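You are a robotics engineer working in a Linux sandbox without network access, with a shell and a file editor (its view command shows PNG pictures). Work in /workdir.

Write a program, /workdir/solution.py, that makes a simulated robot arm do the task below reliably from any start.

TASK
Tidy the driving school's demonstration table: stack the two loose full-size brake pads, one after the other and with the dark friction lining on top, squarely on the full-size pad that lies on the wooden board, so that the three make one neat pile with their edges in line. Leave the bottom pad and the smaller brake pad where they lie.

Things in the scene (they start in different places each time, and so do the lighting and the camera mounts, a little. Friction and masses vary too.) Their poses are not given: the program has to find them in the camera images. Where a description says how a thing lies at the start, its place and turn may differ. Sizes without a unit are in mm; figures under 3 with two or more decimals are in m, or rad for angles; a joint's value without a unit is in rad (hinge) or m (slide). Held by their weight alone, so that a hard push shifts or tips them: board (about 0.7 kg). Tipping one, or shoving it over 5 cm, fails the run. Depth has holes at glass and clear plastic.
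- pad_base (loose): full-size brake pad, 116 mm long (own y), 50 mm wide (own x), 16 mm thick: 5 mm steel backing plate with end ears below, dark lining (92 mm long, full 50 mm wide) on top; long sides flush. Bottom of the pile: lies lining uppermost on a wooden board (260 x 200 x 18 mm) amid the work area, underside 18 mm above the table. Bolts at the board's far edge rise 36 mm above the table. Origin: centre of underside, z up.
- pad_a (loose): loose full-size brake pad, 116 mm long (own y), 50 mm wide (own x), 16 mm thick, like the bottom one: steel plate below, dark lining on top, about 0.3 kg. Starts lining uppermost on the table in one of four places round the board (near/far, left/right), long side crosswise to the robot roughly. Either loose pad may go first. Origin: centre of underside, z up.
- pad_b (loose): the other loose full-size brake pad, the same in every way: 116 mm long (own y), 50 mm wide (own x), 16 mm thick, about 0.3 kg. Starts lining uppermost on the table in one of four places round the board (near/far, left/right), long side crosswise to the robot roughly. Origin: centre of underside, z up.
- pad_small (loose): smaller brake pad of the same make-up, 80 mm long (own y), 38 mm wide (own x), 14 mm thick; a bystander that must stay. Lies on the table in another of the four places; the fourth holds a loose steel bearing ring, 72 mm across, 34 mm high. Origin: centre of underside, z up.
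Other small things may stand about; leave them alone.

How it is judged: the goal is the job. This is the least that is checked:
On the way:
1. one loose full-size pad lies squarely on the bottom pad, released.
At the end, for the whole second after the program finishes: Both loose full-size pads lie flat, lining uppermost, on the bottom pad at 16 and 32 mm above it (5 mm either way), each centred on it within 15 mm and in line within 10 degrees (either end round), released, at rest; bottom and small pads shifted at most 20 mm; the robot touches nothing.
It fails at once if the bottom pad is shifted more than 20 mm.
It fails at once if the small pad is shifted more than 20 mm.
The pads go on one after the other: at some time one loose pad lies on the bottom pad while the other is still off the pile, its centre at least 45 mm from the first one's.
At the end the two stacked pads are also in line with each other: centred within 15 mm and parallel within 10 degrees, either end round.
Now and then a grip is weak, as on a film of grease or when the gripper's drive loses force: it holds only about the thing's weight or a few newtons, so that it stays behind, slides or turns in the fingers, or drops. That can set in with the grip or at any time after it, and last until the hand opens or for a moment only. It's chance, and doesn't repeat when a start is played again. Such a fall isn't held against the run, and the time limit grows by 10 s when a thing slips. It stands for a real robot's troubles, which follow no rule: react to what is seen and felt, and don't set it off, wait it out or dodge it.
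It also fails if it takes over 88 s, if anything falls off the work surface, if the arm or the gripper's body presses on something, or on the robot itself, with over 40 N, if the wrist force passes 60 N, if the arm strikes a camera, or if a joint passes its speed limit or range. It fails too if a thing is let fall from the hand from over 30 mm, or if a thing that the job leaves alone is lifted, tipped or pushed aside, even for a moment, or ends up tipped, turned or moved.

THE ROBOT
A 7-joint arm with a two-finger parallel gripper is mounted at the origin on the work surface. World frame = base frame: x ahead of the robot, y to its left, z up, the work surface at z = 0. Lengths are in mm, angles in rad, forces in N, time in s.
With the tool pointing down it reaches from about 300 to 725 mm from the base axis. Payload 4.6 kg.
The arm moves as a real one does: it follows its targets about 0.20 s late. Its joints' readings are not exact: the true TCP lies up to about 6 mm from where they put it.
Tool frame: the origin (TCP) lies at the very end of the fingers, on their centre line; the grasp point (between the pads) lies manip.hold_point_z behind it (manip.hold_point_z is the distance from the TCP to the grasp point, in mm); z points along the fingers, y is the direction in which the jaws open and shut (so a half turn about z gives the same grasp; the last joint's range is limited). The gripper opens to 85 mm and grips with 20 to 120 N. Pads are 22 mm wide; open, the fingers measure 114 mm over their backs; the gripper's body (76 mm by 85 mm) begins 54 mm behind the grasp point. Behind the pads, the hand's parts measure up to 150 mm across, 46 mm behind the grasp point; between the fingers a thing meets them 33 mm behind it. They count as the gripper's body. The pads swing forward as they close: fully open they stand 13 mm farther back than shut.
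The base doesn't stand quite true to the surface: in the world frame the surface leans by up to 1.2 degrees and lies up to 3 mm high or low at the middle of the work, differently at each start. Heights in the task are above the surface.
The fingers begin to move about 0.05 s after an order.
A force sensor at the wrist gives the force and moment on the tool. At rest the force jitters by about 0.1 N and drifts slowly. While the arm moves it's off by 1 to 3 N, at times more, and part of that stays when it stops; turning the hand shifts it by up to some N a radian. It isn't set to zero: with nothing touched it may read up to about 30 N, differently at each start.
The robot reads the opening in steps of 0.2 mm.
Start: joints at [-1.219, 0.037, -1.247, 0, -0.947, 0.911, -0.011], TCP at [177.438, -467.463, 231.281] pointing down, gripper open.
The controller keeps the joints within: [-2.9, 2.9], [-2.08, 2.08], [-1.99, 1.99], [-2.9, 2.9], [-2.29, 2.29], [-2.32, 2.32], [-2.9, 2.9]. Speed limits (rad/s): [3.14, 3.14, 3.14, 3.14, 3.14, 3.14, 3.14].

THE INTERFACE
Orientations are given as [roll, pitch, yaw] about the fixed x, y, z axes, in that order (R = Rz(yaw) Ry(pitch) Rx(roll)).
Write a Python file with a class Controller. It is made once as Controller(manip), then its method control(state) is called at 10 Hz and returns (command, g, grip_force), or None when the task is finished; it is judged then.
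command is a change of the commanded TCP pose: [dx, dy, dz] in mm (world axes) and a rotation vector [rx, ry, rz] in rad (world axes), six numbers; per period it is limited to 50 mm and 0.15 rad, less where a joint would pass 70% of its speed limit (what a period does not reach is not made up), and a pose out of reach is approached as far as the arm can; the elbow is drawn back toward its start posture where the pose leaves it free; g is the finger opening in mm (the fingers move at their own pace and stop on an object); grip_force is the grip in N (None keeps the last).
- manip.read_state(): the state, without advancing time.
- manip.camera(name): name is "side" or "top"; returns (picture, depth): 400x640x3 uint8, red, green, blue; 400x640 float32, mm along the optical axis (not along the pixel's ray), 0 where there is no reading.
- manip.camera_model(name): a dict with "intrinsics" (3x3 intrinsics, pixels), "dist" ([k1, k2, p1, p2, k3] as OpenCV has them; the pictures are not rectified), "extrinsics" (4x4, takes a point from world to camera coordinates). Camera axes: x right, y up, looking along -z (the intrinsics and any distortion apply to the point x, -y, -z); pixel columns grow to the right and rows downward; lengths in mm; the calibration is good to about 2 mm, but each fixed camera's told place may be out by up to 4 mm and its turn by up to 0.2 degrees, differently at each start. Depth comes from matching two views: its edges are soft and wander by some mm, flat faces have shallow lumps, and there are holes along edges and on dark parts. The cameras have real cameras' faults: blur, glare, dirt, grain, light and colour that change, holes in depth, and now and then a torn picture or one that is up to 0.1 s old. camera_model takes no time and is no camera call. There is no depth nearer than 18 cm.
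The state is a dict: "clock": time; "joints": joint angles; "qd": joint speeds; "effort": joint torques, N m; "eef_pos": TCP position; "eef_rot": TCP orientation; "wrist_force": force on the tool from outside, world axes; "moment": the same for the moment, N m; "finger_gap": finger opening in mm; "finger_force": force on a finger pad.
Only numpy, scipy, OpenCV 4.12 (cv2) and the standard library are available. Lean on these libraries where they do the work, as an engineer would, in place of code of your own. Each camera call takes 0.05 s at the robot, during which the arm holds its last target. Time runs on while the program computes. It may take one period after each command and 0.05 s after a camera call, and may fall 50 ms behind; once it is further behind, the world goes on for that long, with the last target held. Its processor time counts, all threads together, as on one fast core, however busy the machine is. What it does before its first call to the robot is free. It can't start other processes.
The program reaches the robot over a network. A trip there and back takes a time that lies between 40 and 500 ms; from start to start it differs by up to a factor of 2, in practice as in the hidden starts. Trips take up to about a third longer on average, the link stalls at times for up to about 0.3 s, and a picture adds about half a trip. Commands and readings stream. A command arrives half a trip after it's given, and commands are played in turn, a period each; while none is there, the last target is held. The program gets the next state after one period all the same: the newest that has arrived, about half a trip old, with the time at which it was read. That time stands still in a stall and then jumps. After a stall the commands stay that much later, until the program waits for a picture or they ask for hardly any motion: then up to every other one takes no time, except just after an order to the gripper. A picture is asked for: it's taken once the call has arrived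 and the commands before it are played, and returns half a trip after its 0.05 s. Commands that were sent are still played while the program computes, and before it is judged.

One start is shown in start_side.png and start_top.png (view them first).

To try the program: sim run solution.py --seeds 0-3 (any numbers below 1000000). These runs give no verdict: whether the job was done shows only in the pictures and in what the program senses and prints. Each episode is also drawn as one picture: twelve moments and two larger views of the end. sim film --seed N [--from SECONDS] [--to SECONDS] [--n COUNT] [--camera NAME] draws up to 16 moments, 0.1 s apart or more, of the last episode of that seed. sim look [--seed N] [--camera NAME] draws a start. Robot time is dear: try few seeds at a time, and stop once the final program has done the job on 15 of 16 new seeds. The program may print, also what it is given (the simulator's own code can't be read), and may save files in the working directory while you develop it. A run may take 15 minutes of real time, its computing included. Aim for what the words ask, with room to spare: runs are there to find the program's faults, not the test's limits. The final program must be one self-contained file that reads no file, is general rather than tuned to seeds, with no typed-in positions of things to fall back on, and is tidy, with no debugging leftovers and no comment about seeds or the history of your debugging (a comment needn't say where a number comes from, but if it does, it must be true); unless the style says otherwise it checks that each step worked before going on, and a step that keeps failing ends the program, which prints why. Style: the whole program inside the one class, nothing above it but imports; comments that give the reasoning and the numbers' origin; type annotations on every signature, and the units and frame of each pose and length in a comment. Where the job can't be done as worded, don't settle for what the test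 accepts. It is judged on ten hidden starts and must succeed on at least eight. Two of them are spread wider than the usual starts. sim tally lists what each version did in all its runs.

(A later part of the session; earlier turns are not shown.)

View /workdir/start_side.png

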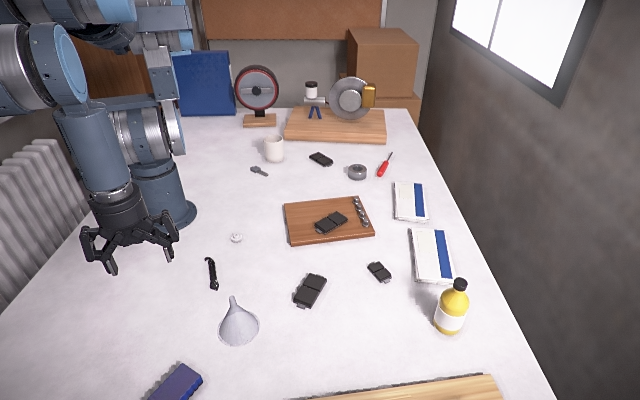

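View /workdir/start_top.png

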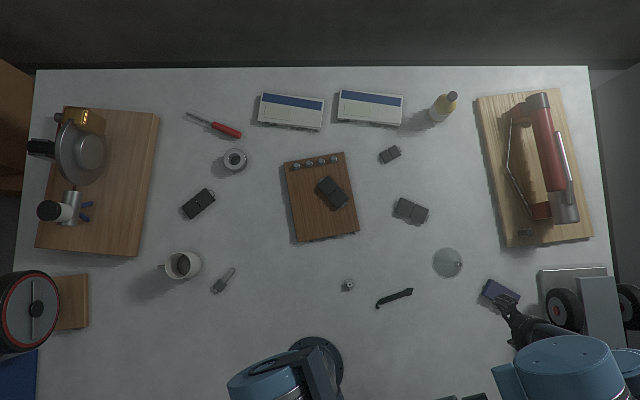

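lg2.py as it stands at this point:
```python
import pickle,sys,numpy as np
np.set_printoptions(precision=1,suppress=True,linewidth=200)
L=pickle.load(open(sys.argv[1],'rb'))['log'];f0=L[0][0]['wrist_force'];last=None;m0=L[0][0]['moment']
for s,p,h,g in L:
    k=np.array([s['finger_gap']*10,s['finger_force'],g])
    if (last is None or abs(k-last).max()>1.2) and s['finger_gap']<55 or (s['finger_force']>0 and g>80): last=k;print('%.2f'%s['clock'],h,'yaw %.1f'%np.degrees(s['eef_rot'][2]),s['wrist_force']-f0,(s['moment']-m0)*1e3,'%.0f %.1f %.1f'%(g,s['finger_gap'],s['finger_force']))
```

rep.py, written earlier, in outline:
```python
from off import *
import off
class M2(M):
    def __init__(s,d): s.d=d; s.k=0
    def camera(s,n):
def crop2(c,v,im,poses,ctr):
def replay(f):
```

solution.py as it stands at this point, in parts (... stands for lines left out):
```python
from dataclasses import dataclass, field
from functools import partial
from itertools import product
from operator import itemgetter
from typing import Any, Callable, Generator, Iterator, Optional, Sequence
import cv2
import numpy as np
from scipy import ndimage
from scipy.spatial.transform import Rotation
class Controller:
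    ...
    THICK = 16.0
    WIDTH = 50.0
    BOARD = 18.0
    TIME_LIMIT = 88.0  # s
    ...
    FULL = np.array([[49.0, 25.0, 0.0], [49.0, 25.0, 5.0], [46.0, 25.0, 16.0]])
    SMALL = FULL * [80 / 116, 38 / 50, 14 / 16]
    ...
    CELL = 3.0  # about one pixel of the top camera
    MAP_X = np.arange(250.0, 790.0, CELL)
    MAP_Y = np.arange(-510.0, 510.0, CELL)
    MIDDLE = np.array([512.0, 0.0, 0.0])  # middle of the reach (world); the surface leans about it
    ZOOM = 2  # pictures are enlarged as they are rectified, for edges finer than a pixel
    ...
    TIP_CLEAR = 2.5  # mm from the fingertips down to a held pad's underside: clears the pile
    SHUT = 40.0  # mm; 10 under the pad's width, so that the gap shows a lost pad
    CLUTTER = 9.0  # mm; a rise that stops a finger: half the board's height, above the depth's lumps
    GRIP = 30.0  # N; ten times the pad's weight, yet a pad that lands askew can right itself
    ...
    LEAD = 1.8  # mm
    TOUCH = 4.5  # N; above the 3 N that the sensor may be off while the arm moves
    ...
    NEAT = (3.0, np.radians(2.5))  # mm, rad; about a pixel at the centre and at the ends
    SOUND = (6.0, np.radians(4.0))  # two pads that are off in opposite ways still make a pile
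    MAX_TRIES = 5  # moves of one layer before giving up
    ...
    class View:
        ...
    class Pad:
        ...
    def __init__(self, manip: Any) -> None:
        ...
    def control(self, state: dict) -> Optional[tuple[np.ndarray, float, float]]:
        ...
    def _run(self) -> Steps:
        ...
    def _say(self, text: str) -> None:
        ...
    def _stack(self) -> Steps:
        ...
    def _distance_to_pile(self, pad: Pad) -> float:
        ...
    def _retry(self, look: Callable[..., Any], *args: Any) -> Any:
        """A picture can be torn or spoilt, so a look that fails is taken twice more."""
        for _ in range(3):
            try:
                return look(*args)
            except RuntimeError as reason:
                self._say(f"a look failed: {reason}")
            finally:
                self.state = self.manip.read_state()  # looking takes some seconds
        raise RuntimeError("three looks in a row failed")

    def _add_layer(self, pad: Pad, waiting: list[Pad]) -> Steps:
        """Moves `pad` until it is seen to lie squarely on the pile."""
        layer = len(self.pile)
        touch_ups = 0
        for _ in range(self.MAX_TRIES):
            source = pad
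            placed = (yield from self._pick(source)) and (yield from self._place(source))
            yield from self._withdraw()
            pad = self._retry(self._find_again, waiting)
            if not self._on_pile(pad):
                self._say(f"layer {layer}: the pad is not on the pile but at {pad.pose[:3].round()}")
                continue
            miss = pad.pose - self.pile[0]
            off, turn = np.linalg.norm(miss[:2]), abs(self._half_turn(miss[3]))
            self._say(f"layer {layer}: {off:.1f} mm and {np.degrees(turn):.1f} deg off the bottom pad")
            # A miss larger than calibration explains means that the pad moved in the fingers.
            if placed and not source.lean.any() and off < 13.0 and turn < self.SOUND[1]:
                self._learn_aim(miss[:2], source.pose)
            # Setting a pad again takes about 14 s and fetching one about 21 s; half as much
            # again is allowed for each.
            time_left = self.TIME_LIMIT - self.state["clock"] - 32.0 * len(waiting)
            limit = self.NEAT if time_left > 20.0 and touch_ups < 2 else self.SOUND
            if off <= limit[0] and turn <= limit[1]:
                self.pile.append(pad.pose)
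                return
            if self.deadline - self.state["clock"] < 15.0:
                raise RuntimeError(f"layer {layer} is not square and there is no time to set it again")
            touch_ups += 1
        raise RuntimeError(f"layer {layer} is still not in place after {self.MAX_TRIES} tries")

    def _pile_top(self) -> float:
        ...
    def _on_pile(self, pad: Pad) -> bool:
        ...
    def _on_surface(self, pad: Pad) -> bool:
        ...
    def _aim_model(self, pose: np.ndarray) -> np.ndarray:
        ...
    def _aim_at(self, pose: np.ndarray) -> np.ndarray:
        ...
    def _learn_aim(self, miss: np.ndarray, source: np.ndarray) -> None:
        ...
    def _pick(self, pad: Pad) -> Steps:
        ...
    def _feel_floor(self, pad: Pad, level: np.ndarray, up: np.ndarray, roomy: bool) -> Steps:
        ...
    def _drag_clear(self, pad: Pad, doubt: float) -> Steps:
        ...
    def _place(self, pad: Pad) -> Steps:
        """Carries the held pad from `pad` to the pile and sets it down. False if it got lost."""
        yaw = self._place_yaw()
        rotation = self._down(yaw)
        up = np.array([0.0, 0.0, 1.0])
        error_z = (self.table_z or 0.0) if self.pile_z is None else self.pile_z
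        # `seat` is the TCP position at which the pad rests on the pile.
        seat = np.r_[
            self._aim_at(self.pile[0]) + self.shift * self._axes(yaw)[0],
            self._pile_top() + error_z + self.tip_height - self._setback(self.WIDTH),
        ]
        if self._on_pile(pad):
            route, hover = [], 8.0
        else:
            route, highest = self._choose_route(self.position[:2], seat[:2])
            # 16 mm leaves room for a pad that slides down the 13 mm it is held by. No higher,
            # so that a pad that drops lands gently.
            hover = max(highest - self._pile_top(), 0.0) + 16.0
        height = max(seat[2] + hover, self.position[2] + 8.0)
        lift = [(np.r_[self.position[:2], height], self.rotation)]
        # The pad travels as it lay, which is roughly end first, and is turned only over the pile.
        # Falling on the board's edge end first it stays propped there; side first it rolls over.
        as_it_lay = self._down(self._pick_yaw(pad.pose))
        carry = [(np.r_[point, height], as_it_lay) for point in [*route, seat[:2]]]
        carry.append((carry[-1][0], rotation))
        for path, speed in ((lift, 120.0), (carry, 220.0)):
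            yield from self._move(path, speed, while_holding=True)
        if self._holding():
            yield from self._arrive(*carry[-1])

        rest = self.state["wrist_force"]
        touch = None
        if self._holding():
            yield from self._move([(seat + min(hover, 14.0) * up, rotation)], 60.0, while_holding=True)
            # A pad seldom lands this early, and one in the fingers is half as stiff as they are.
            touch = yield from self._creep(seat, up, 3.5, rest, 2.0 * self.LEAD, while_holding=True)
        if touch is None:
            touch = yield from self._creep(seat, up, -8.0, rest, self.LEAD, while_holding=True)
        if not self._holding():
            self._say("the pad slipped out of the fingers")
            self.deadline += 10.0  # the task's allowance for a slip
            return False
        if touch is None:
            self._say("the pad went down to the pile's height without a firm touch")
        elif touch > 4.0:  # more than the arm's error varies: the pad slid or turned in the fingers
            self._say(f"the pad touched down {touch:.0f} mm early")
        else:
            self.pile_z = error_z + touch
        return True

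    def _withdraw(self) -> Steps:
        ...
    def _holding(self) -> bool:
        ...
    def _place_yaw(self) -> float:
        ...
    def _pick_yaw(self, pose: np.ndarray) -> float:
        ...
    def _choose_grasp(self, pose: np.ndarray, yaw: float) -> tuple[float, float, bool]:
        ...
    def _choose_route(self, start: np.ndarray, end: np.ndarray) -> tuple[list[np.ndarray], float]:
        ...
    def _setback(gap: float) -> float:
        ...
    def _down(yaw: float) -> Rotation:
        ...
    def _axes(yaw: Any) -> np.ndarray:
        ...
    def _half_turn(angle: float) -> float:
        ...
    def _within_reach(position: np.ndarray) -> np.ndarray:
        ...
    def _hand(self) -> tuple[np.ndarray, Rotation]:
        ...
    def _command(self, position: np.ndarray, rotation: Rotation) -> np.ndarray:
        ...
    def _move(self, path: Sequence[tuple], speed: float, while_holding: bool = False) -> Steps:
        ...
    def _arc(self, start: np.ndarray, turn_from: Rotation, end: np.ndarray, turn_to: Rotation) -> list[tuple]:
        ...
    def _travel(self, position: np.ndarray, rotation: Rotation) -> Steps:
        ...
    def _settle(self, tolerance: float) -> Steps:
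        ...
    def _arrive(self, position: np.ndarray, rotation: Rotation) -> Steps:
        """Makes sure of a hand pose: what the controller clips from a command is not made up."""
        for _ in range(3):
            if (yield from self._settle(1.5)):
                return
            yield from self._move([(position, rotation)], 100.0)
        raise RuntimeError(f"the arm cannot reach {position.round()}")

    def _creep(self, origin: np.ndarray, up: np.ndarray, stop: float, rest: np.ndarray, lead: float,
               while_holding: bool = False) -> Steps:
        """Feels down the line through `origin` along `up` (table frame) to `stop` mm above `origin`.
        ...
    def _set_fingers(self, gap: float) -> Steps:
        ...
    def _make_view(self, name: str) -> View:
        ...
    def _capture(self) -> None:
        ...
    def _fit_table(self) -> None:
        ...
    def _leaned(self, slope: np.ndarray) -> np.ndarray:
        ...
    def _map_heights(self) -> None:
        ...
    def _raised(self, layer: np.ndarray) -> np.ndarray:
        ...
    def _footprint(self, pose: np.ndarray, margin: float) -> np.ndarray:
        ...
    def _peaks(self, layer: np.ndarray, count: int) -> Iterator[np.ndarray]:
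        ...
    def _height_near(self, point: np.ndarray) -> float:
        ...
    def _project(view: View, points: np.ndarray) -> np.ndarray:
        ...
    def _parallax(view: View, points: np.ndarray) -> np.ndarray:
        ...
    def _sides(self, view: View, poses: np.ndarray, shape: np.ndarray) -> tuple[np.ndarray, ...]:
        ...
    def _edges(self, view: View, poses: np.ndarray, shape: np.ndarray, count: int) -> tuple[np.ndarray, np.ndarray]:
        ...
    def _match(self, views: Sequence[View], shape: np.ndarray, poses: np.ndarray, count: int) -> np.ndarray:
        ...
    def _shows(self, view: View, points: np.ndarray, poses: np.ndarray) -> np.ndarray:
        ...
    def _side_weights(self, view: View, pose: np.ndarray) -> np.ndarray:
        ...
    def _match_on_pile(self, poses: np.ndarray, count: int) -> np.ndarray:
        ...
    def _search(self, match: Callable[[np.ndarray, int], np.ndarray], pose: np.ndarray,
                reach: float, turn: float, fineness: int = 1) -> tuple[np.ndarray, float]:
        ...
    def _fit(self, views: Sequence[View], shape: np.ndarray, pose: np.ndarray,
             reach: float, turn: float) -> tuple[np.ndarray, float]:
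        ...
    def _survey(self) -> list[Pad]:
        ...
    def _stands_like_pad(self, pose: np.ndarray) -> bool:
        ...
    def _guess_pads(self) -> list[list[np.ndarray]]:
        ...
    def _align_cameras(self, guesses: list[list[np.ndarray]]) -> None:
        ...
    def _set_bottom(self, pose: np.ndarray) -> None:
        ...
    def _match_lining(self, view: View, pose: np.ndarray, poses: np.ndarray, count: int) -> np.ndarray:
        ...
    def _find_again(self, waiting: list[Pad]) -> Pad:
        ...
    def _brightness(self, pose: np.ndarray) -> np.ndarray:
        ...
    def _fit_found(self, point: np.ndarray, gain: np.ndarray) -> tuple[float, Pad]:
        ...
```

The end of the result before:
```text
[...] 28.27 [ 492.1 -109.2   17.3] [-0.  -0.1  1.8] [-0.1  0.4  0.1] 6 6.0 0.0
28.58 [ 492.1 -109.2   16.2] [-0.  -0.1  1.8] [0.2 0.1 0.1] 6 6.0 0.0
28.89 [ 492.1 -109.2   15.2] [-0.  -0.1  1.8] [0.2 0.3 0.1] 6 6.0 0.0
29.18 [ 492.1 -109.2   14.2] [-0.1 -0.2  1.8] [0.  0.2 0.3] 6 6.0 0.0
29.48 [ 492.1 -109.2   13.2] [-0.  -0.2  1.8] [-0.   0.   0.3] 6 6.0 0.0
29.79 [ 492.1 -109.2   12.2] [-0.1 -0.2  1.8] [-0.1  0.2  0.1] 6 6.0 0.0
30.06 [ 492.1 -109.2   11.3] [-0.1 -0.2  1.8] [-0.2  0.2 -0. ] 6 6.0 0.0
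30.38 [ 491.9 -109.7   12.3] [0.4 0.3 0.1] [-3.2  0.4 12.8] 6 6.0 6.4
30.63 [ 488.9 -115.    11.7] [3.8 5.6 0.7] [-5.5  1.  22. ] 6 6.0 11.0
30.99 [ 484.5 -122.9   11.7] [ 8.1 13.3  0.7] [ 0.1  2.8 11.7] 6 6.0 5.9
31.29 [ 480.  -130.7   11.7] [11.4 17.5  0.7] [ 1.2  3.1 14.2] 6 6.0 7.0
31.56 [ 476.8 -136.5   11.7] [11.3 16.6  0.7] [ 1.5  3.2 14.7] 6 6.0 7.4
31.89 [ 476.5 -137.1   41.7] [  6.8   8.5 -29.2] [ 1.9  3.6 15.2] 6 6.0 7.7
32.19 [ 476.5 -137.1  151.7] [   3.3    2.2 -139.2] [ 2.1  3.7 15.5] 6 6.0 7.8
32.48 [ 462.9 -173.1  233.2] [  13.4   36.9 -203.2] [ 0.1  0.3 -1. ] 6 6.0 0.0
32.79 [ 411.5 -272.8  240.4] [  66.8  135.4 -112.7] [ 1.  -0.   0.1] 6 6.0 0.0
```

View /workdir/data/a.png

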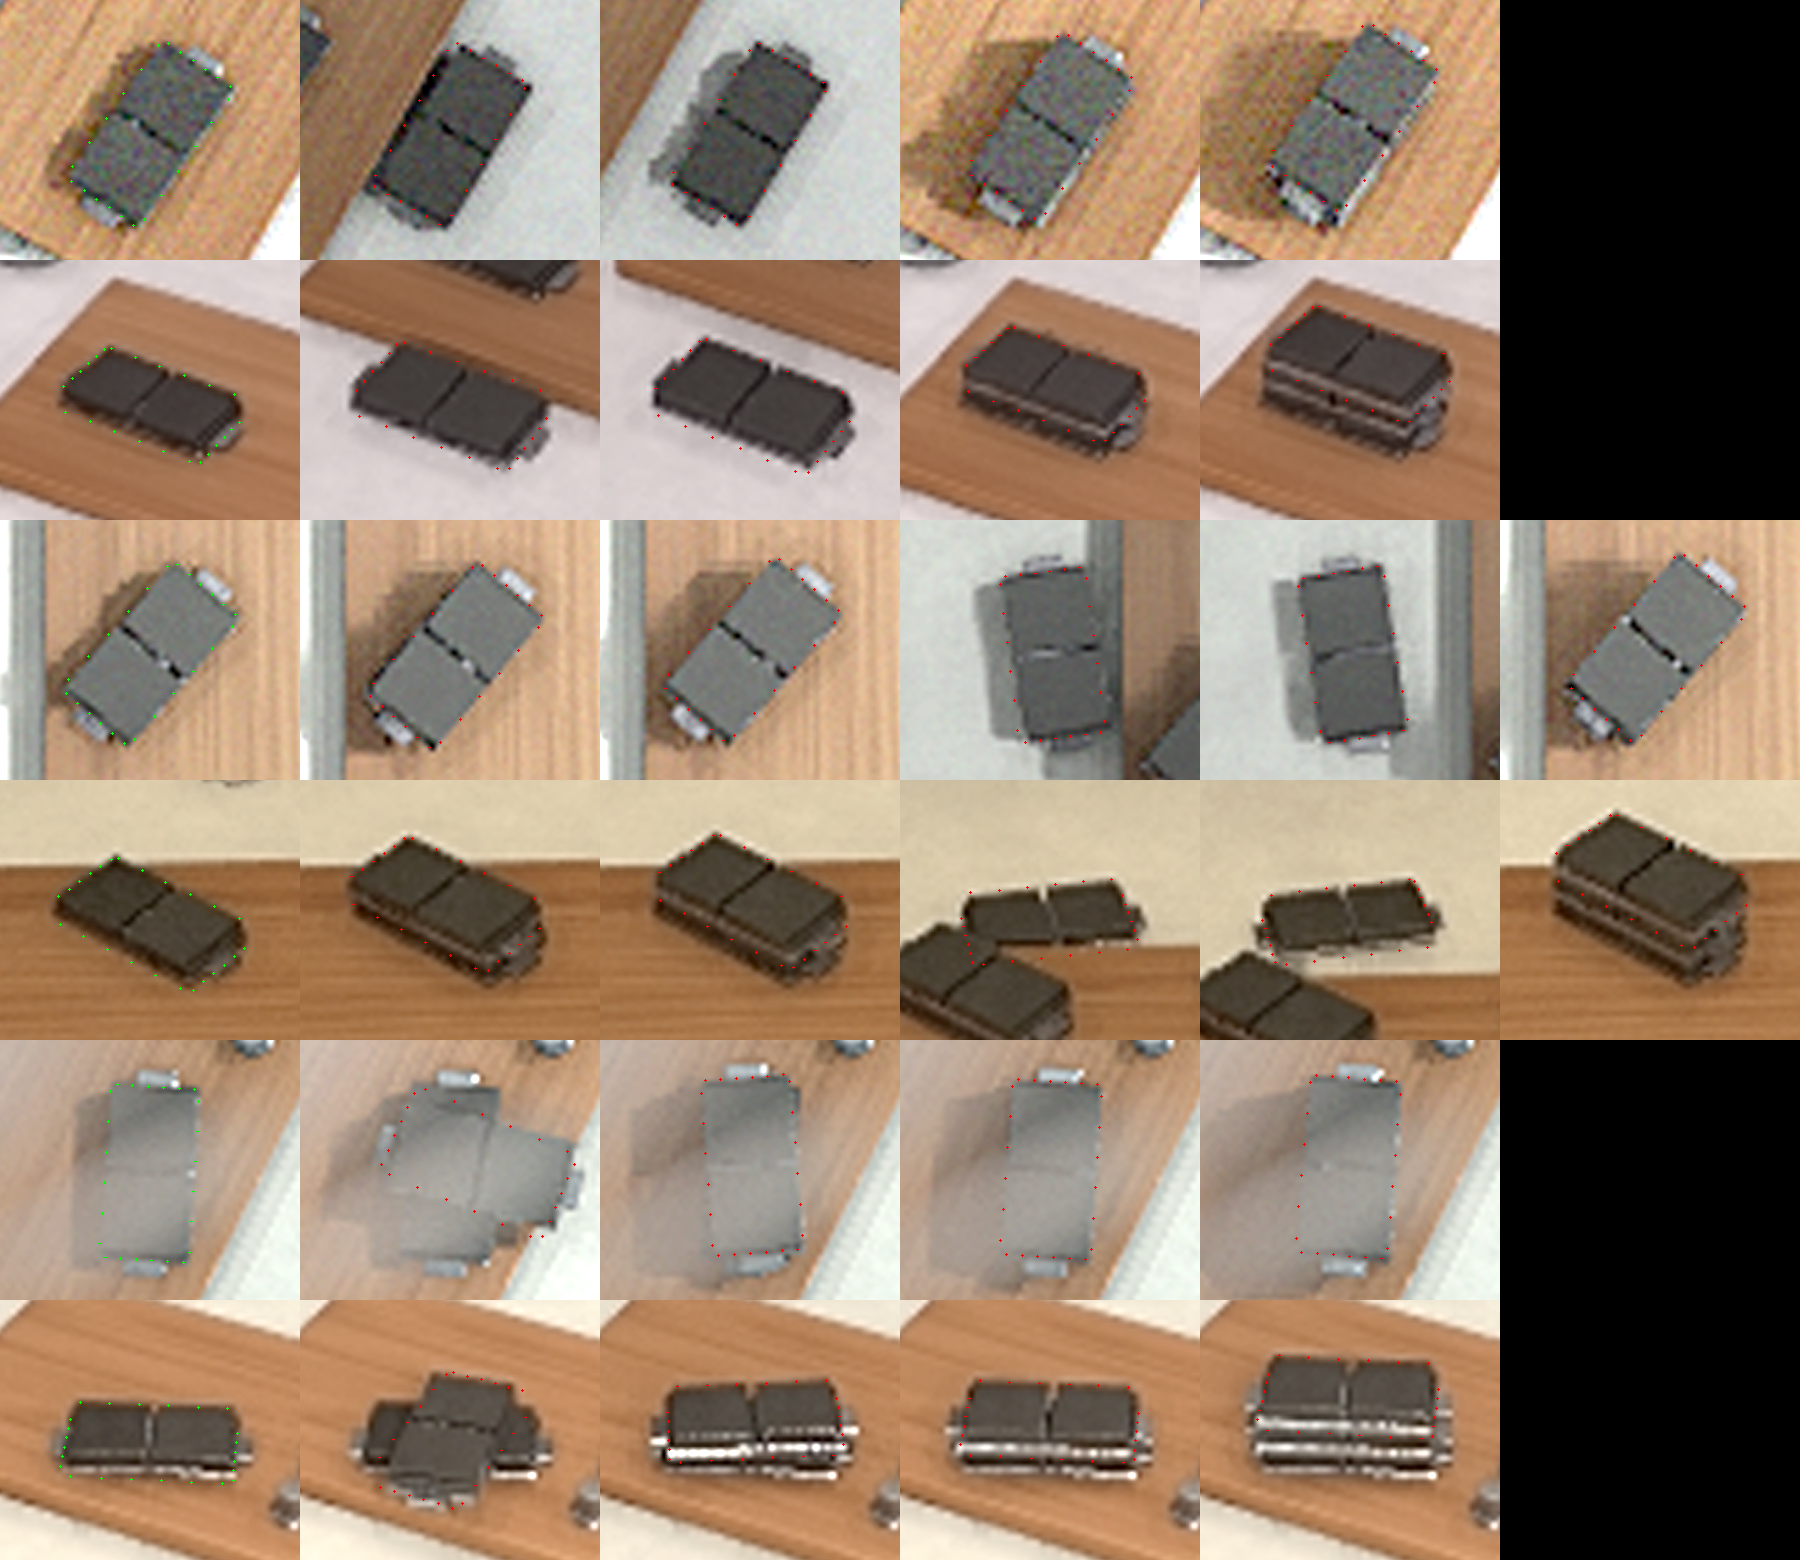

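```bash
cd /workdir; python3 - <<'E'
s=open('solution.py').read()
def rep(a,b,n=1):
    global s
    assert s.count(a)==n,a
    s=s.replace(a,b)
rep('''        # The pad travels as it lay, which is roughly end first, and is turned only over the pile.
        # Falling on the board's edge end first it stays propped there; side first it rolls over.
''','''        # The pad travels as it lay, which is roughly end first, and is turned only over the pile:
        # one that falls side first on the board's edge can roll over on to its lining.
''')
rep("time_left > 20.0","time_left > 22.0")
rep('''        for _ in range(3):
            if (yield from self._settle(1.5)):
                return
            yield from self._move([(position, rotation)], 100.0)
        raise RuntimeError(f"the arm cannot reach {position.round()}")
''','''        if (yield from self._settle(1.5)):
            return
        yield from self._move([(position, rotation)], 100.0)
        yield from self._settle(1.5)
        # At the limit of its reach the arm may stay a little short; the open fingers allow for that.
        if np.linalg.norm(self.position - position) > 7.0:
            raise RuntimeError(f"the arm cannot reach {position.round()}")
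''')
open('solution.py','w').write(s)
s=open('inj.txt').read()
s=s.replace("((400,127),(1,170))","((400,127),(1,198))").replace("((417,-101),(2,40))","((417,-101),(1,105))").replace("((591,3),(2,25))","((591,3),(2,100))")
open('inj.txt','w').write(s)
E
rm data/r_*; python3 mkdev.py inj.txt; sim run dev.py --seeds 4-6;  python3 rep.py data/r_*.pkl >/dev/null; cp data/a.png data/b.png; mkdir -p old2; mv data/r_* old2
cat > inj3.txt <<'E'
Dev=Controller
class Controller(Dev):
    def _stack(s):
        L=s._retry(s._survey)
        for l in L: print('   ',round(float(np.hypot(*l.pose[:2]))),s._choose_grasp(l.pose,s._pick_yaw(l.pose)),s._choose_route(l.pose[:2],s.pile[0][:2]),[round(float(s._match([v],s.FULL,p[None],20)[0]),2) for p in (l.pose,s.pile[0]) for v in s.views])
        yield np.zeros(6)
E
python3 mkdev.py inj3.txt; sim run dev.py --seeds 100-119 | grep -v 'peaks\|printed\|drawn\|pkl'
```

View /workdir/data/b.png

```text
seed 4: ran (81.98 s, 0.44 s of it while the program computed)
  peaks (forces smoothed over 0.04 s; joint_speed as a share of its limit): {'wrist_N': 26.34, 'joint_speed': 0.34}
  printed:
    [  0.0 s] bottom pad at [400. 127.], loose pads at [ 558. -182.] and [ 365. -247.]
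       INJECT 13.6833 239.26436387533198
    [ 14.0 s] the pad slipped out of the fingers
          found [  72.86 -147.36   -6.46    3.01] [0.28 0.   0.  ] aim [0. 0. 3. 2.] z -0.4 None
    [ 19.3 s] layer 1: the pad is not on the pile but at [473. -21.  12.]
          found [-3.19  3.44 16.   -0.  ] [0. 0. 0.] aim [0. 0. 3. 2.] z -0.4 0.9
    [ 44.5 s] layer 1: 4.7 mm and 0.1 deg off the bottom pad
          found [-3.24  2.63 32.   -0.  ] [0. 0. 0.] aim [0. 0. 3. 2.] z 0.1 0.2
    [ 65.7 s] layer 2: 4.2 mm and 0.3 deg off the bottom pad
          found [ 0.23 -1.8  32.    0.  ] [0. 0. 0.] aim [-3.2  0.2  3.7  2.1] z 0.1 0.6
    [ 80.6 s] layer 2: 1.8 mm and 0.0 deg off the bottom pad
    [ 80.6 s] done: three pads in one pile
    /workdir/data/r_400_127.pkl
seed 5: ran (62.83 s, 0.38 s of it while the program computed)
  peaks (forces smoothed over 0.04 s; joint_speed as a share of its limit): {'wrist_N': 20.76, 'joint_speed': 0.28}
  printed:
    [  0.0 s] bottom pad at [591.   3.], loose pads at [499. 359.] and [ 558. -312.]
          found [ 0.88  1.34 16.   -0.  ] [0. 0. 0.] aim [0. 0. 3. 2.] z -4.1 -3.7
    [ 24.4 s] layer 1: 1.6 mm and 0.1 deg off the bottom pad
       INJECT 35.975 126.68056630747205
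    [ 36.4 s] the pad slipped out of the fingers
          found [-76.52  69.65   0.     0.42] [0. 0. 0.] aim [-0.3  0.3  3.9  2.2] z -4.6 -3.7
    [ 41.6 s] layer 2: the pad is not on the pile but at [515.  73.  18.]
          found [-0.28  0.01 32.   -0.01] [0. 0. 0.] aim [-0.3  0.3  3.9  2.2] z -3.8 -3.8
    [ 61.5 s] layer 2: 0.3 mm and 0.4 deg off the bottom pad
    [ 61.5 s] done: three pads in one pile
    /workdir/data/r_591_3.pkl
seed 6: ran (75.33 s, 0.35 s of it while the program computed)
  peaks (forces smoothed over 0.04 s; joint_speed as a share of its limit): {'wrist_N': 20.25, 'joint_speed': 0.4}
  printed:
    [  0.0 s] bottom pad at [ 417. -101.], loose pads at [394. 315.] and [556. 331.]
       INJECT 13.4583 135.3912409074099
    [ 13.8 s] the pad slipped out of the fingers
          found [-7.98 63.93 11.15  3.03] [-0.16 -0.11  0.  ] aim [0. 0. 3. 2.] z 0.2 None
    [ 17.7 s] layer 1: the pad is not on the pile but at [409. -37.  29.]
    [ 29.5 s] the pad slipped out of the fingers
          found [-4.78 73.3  10.1   3.04] [-0.14 -0.15  0.  ] aim [0. 0. 3. 2.] z 0.2 None
    [ 32.8 s] layer 1: the pad is not on the pile but at [413. -28.  28.]
          found [-1.68 -2.18 16.    0.02] [0. 0. 0.] aim [0. 0. 3. 2.] z 0.2 1.0
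    [ 53.8 s] layer 1: 2.8 mm and 1.0 deg off the bottom pad
          found [-0.27 -3.03 32.    0.  ] [0. 0. 0.] aim [0. 0. 3. 2.] z -0.8 -0.0
    [ 74.0 s] layer 2: 3.0 mm and 0.2 deg off the bottom pad
    [ 74.0 s] done: three pads in one pile
    /workdir/data/r_417_-101.pkl
seed 4 drawn, picture: /workdir/pics/film_33_4.png
seed 5 drawn, picture: /workdir/pics/film_33_5.png
seed 6 drawn, picture: /workdir/pics/film_33_6.png
3 run
seed 100: ran (3.39 s, 0.27 s of it while the program computed)
    [  0.0 s] bottom pad at [543.  22.], loose pads at [ 656. -172.] and [ 451. -167.]
        678 (0.0, 84.0, True) ([array([ 530.27021968, -115.63376595])], 34.986400748229606) [0.61, 0.51, 0.55, 0.47]
        481 (0.0, 84.0, True) ([], 34.986400748229606) [0.52, 0.52, 0.55, 0.47]
seed 101: ran (3.87 s, 0.31 s of it while the program computed)
    [  0.0 s] bottom pad at [500. -71.], loose pads at [460. 139.] and [ 540. -232.]
        480 (0.0, 84.0, True) ([], 35.61901512124383) [0.57, 0.69, 0.53, 0.55]
        588 (0.0, 84.0, True) ([], 35.61901512124383) [0.56, 0.64, 0.53, 0.55]
seed 102: ran (3.3 s, 0.26 s of it while the program computed)
    [  0.0 s] bottom pad at [471. -61.], loose pads at [ 390. -222.] and [ 553. -251.]
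        449 (0.0, 84.0, True) ([], 36.33569333225248) [0.55, 0.65, 0.55, 0.54]
        608 (0.0, 84.0, True) ([array([ 438.59040149, -187.74671126])], 36.33569333225248) [0.55, 0.6, 0.55, 0.54]
seed 103: ran (3.23 s, 0.26 s of it while the program computed)
    [  0.0 s] bottom pad at [ 410. -100.], loose pads at [610. 351.] and [ 357. -334.]
        704 (0.0, 84.0, True) ([array([582.91294019,  93.32696539])], 36.55634394549505) [0.57, 0.54, 0.45, 0.4]
        489 (0.0, 84.0, True) ([array([ 461.13181929, -234.68618944])], 36.55634394549505) [0.22, 0.19, 0.45, 0.4]
seed 104: ran (3.18 s, 0.22 s of it while the program computed)
    [  0.0 s] bottom pad at [486. -50.], loose pads at [399. 370.] and [586. 323.]
        544 (0.0, 84.0, True) ([], 34.40439764197169) [0.57, 0.65, 0.55, 0.52]
        670 (0.0, 84.0, True) ([], 34.40439764197169) [0.57, 0.59, 0.55, 0.52]
seed 105: ran (3.54 s, 0.23 s of it while the program computed)
    [  0.0 s] bottom pad at [434. -20.], loose pads at [469. 259.] and [636. 180.]
        536 (0.0, 84.0, True) ([], 33.33705881157318) [0.58, 0.53, 0.5, 0.42]
        661 (0.0, 84.0, True) ([array([506.52841376, 108.19650909])], 33.33705881157318) [0.54, 0.51, 0.5, 0.42]
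seed 106: ran (3.14 s, 0.25 s of it while the program computed)
    [  0.0 s] bottom pad at [447.  54.], loose pads at [639. 289.] and [486. 298.]
        701 (0.0, 84.0, True) ([], 35.963425899903115) [0.62, 0.6, 0.6, 0.48]
        570 (0.0, 84.0, True) ([], 35.963425899903115) [0.62, 0.57, 0.6, 0.48]
seed 107: ran (3.69 s, 0.33 s of it while the program computed)
    [  0.0 s] bottom pad at [480. -47.], loose pads at [550. 279.] and [ 460. -357.]
        617 (0.0, 84.0, True) ([], 36.70134304685945) [0.65, 0.67, 0.6, 0.56]
        582 (0.0, 84.0, True) ([], 36.70134304685945) [0.54, 0.53, 0.6, 0.56]
seed 108: ran (3.23 s, 0.24 s of it while the program computed)
    [  0.0 s] bottom pad at [589. -79.], loose pads at [511. 251.] and [ 347. -337.]
        569 (0.0, 84.0, True) ([], 36.009993891762235) [0.58, 0.72, 0.55, 0.57]
        484 (0.0, 84.0, True) ([], 36.009993891762235) [0.55, 0.63, 0.55, 0.57]
seed 109: ran (3.39 s, 0.24 s of it while the program computed)
    [  0.0 s] bottom pad at [491. -55.], loose pads at [411. 267.] and [ 404. -393.]
        490 (0.0, 84.0, True) ([], 35.91963158306161) [0.58, 0.6, 0.5, 0.43]
        564 (0.0, 84.0, True) ([], 35.91963158306161) [0.61, 0.41, 0.5, 0.43]
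seed 110: ran (3.49 s, 0.23 s of it while the program computed)
    [  0.0 s] bottom pad at [484.  52.], loose pads at [603. 272.] and [ 578. -183.]
        662 (0.0, 84.0, True) ([], 37.188948780300315) [0.52, 0.69, 0.5, 0.55]
        606 (0.0, 84.0, True) ([], 37.188948780300315) [0.47, 0.67, 0.5, 0.55]
seed 111: ran (3.29 s, 0.3 s of it while the program computed)
    [  0.0 s] bottom pad at [446.  17.], loose pads at [ 605. -176.] and [ 494. -338.]
        630 (0.0, 84.0, True) ([], 35.94263489212412) [0.57, 0.62, 0.53, 0.58]
        598 (0.0, 84.0, True) ([array([ 509.48061638, -155.07650989])], 35.94263489212412) [0.56, 0.56, 0.53, 0.58]
seed 112: ran (2.93 s, 0.23 s of it while the program computed)
    [  0.0 s] bottom pad at [536. -47.], loose pads at [601. 253.] and [ 547. -212.]
        652 (0.0, 84.0, True) ([], 35.32972108911655) [0.54, 0.62, 0.57, 0.47]
        587 (12.0, 84.0, True) ([], 35.32972108911655) [0.5, 0.54, 0.57, 0.47]
seed 113: ran (3.6 s, 0.25 s of it while the program computed)
    [  0.0 s] bottom pad at [534. -58.], loose pads at [590. 187.] and [ 507. -262.]
        619 (0.0, 84.0, True) ([array([522.60329313,  73.25263182])], 36.64866869616742) [0.61, 0.75, 0.54, 0.59]
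        571 (0.0, 84.0, True) ([], 36.64866869616742) [0.56, 0.66, 0.54, 0.59]
seed 114: ran (3.73 s, 0.23 s of it while the program computed)
    [  0.0 s] bottom pad at [431.  22.], loose pads at [371. 231.] and [ 333. -397.]
        437 (0.0, 84.0, True) ([], 34.896023521780755) [0.62, 0.64, 0.57, 0.5]
        518 (0.0, 84.0, True) ([], 34.896023521780755) [0.55, 0.51, 0.57, 0.5]
seed 115: ran (3.78 s, 0.27 s of it while the program computed)
    [  0.0 s] bottom pad at [563. -32.], loose pads at [ 520. -306.] and [ 341. -375.]
        603 (0.0, 84.0, True) ([], 34.238322560746425) [0.53, 0.59, 0.41, 0.38]
        507 (0.0, 84.0, True) ([], 34.238322560746425) [0.55, 0.56, 0.41, 0.38]
seed 116: ran (3.08 s, 0.21 s of it while the program computed)
    [  0.0 s] bottom pad at [499. -71.], loose pads at [317. 361.] and [581. 206.]
        481 (0.0, 84.0, True) ([], 35.1485952707788) [0.46, 0.64, 0.43, 0.52]
        617 (0.0, 84.0, True) ([], 35.1485952707788) [0.5, 0.56, 0.43, 0.52]
seed 117: ran (3.21 s, 0.2 s of it while the program computed)
    [  0.0 s] bottom pad at [ 406. -120.], loose pads at [588. 286.] and [ 623. -268.]
        654 (0.0, 84.0, True) ([], 37.02067515274417) [0.63, 0.66, 0.43, 0.54]
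        678 (0.0, 84.0, True) ([], 37.02067515274417) [0.58, 0.6, 0.43, 0.54]
seed 118: ran (3.01 s, 0.22 s of it while the program computed)
    [  0.0 s] bottom pad at [465. -46.], loose pads at [520. 382.] and [ 666. -240.]
        645 (0.0, 84.0, True) ([array([532.1742172 , 162.75524878])], 36.38132294864413) [0.51, 0.65, 0.46, 0.55]
        708 (0.0, 84.0, True) ([array([ 537.50751916, -171.9676556 ])], 36.38132294864413) [0.44, 0.64, 0.46, 0.55]
seed 119: ran (3.5 s, 0.21 s of it while the program computed)
    [  0.0 s] bottom pad at [443.  46.], loose pads at [ 620. -361.] and [ 451. -312.]
        718 (0.0, 84.0, True) ([array([ 458.29556398, -189.22376413])], 36.821369972409144) [0.57, 0.41, 0.56, 0.4]
        549 (0.0, 84.0, True) ([], 36.821369972409144) [0.58, 0.35, 0.56, 0.4]
20 run
```

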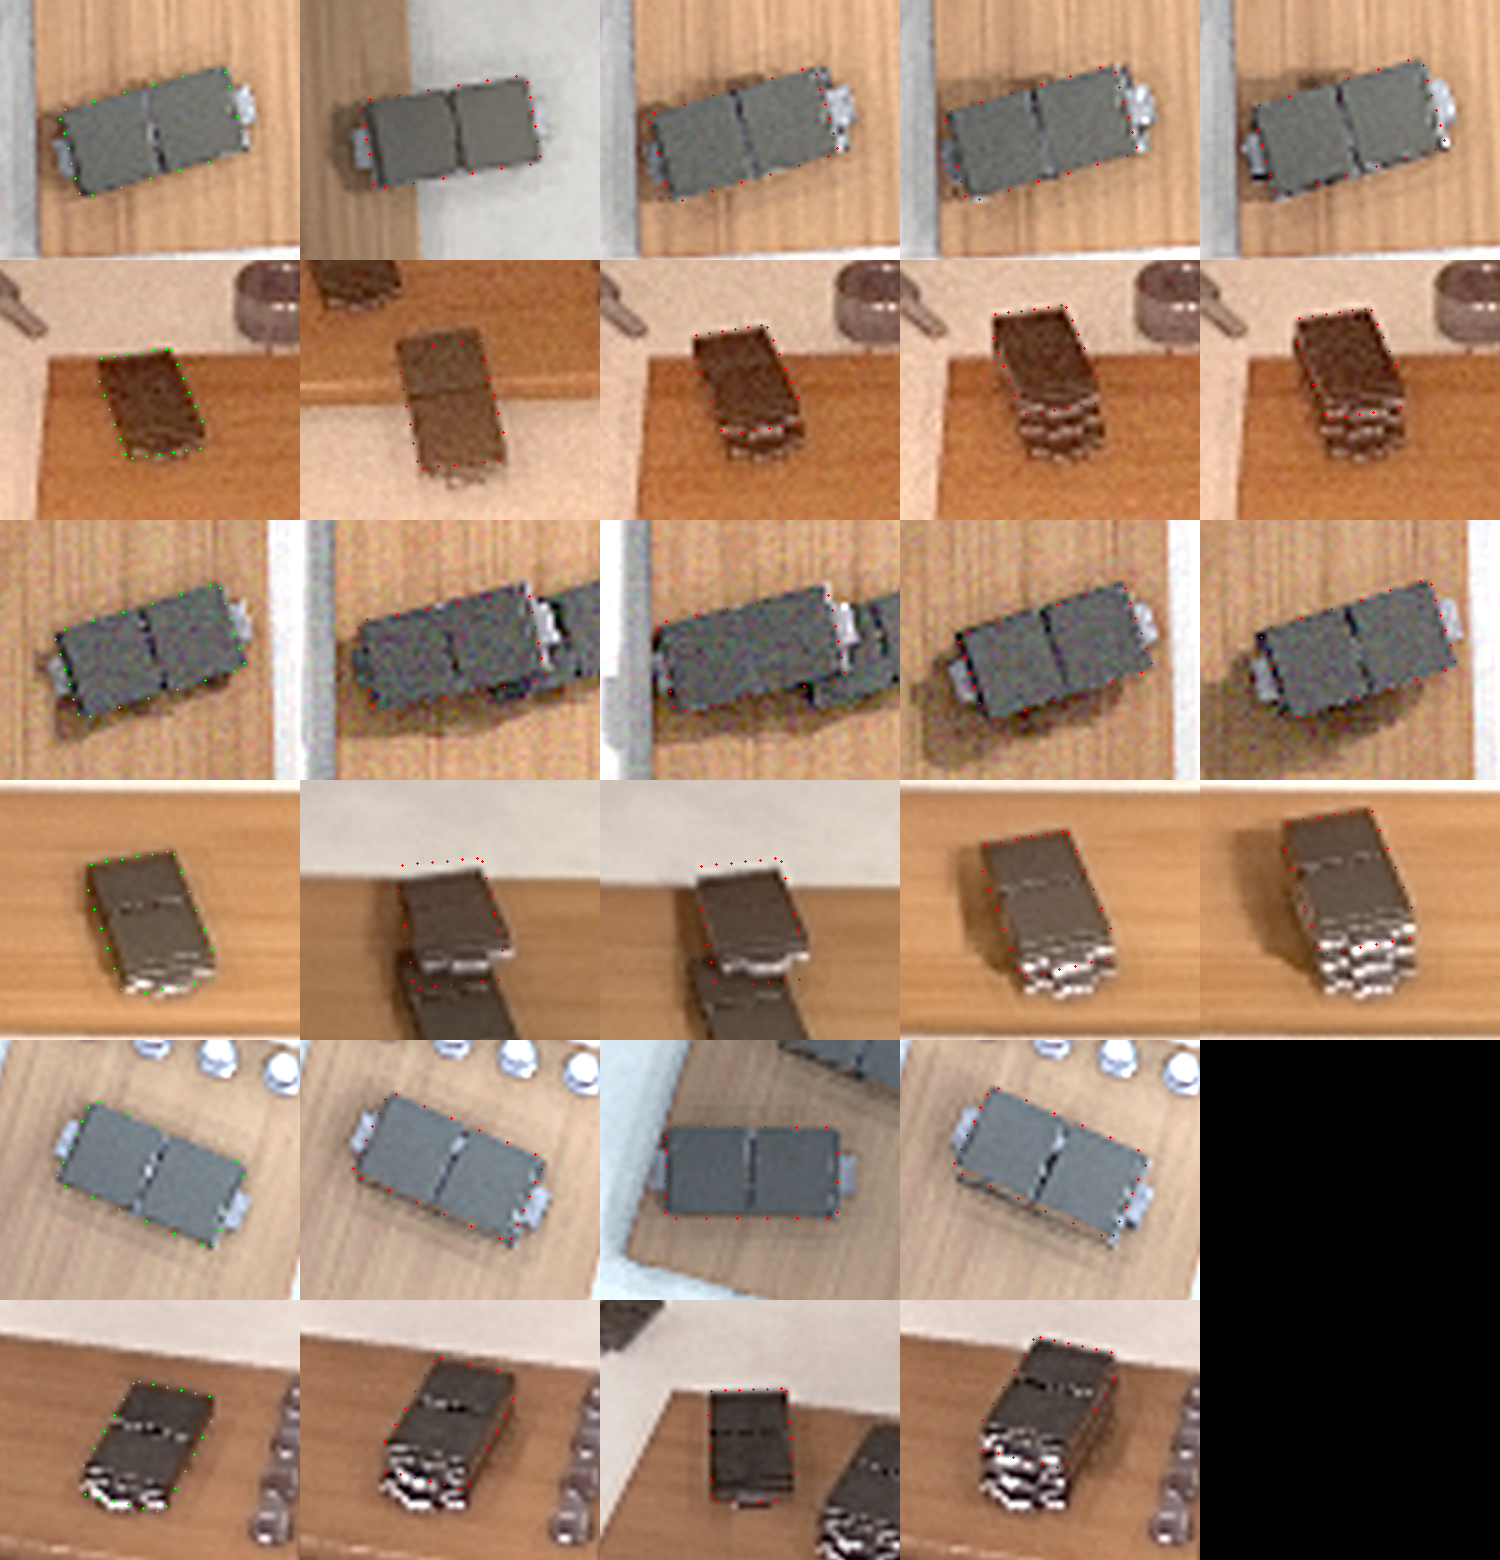

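```bash
cd /workdir; python3 lg2.py old2/r_417_-101.pkl | sed -n 8,26p; cat > ov.py <<'E'
from rep import *
import glob
out=[]
for k in sys.argv[1:]:
    f=glob.glob('data/r_%s*'%k)[0]
    d=pickle.load(open(f,'rb')); m=M2(d); c=C(m); c.state={'clock':0}; L=c._survey(); row=[]
    for j,v in enumerate(c.views):
        im=cv2.remap(d['pics'][3*j][1][0],*v.maps,1)[...,::-1].copy()
        for p in [c.pile[0]]+[l.pose for l in L]:
            for q in c._project(v,c._edges(v,p[None],c.FULL,6)[0]).reshape(-1,2): cv2.circle(im,tuple(q.round().astype(int).tolist()),1,(0,255,0),-1)
        row.append(im[220:640,260:1020] if j==0 else im[260:780,360:960])
    out.append(np.hstack([row[0],cv2.resize(row[1],(485,420)),cv2.resize(cv2.applyColorMap((c.heights[::-1,::-1]*4+20).clip(0,255).astype(np.uint8),cv2.COLORMAP_TURBO),(700,420))]))
cv2.imwrite('data/a.png',np.vstack(out))
E
python3 ov.py 410_ 431_ 499_ 536_
```

View /workdir/data/a.png

```text
11.17 [392.6 311.9   0.1] yaw -77.7 [ 0.1  0.  -1.7] [-38.   37.9  86.3] 40 49.6 18.6
11.26 [392.4 311.7   1.1] yaw -77.7 [ 0.2  0.  -2. ] [ -2.6 -26.6  69.9] 40 49.6 16.9
11.34 [392.3 311.5   4. ] yaw -77.7 [ 0.2  0.2 -2.9] [-16.5 -18.4  81.6] 40 48.9 37.5
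28.57 [406.3 -38.9  30.1] yaw -79.3 [-0.8  2.2 13.6] [159.7 250.7   0.1] 40 49.4 31.5
28.68 [406.4 -38.8  30.3] yaw -79.3 [-0.9  0.5  4.2] [185.7 315.4  73. ] 40 49.4 30.1
28.78 [406.4 -38.8  30.3] yaw -79.3 [0.5 0.3 0.2] [248.5 115.  132.8] 40 49.2 32.5
28.98 [406.4 -38.8  30.3] yaw -79.3 [ 0.1  0.3 -1.1] [249.3 137.  123.4] 40 49.4 22.2
29.17 [406.  -38.8  31.4] yaw -79.4 [ 0.4 -0.2 -2.6] [235.8 155.2 127.1] 40 49.4 20.8
29.28 [406.  -38.8  35.9] yaw -79.4 [-0.  -0.2 -2. ] [239.8 163.6 110.1] 40 49.4 16.9
29.39 [406.3 -38.9  41.7] yaw -79.4 [-0.5  0.  -0.9] [205.9 226.5 104.3] 40 48.6 15.7
29.46 [406.4 -38.9  45.5] yaw -79.4 [0.5 0.1 0.4] [187.3  81.4 116.8] 40 40.4 0.0
29.58 [406.6 -39.3  50.9] yaw -79.3 [ 0.5  0.6 -0.2] [240.6  80.9 111.5] 40 39.9 0.0
31.48 [ 174.5 -467.1  227.6] yaw -70.9 [-1.  -1.5  0.2] [-14.3  20.4   8.9] 84 39.9 0.0
32.99 [ 174.6 -467.1  227.6] yaw -69.2 [-0.6  0.2 -0. ] [-13.2  39.  -11.6] 84 44.7 0.0
44.19 [409.5 -29.6  29. ] yaw -78.6 [-0.8 -0.2 -0.1] [198.5 184.6 127.8] 40 54.9 0.0
44.28 [409.7 -29.6  29.3] yaw -78.6 [-1.   0.8  4.3] [176.9 304.3  97.3] 40 49.7 30.2
44.79 [409.4 -29.5  29.8] yaw -78.6 [ 0.2 -0.3 -3.3] [284.1 205.6 147.3] 40 49.6 31.2
49.89 [ 414.2 -102.4   35.4] yaw -72.4 [-2.2  0.1  7.7] [133.6 184.8  37.4] 66 49.6 31.6
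50.28 [ 414.6 -102.6   35.3] yaw -72.4 [0.1 0.1 2.9] [  54.9 -138.7  -11.7] 66 50.2 17.7
[  0.0 s] bottom pad at [ 410. -100.], loose pads at [610. 351.] and [ 357. -334.]
[  0.0 s] bottom pad at [431.  22.], loose pads at [371. 231.] and [ 333. -397.]
[  0.0 s] bottom pad at [499. -71.], loose pads at [317. 361.] and [581. 206.]
[  0.0 s] bottom pad at [536. -47.], loose pads at [601. 253.] and [ 547. -212.]
```

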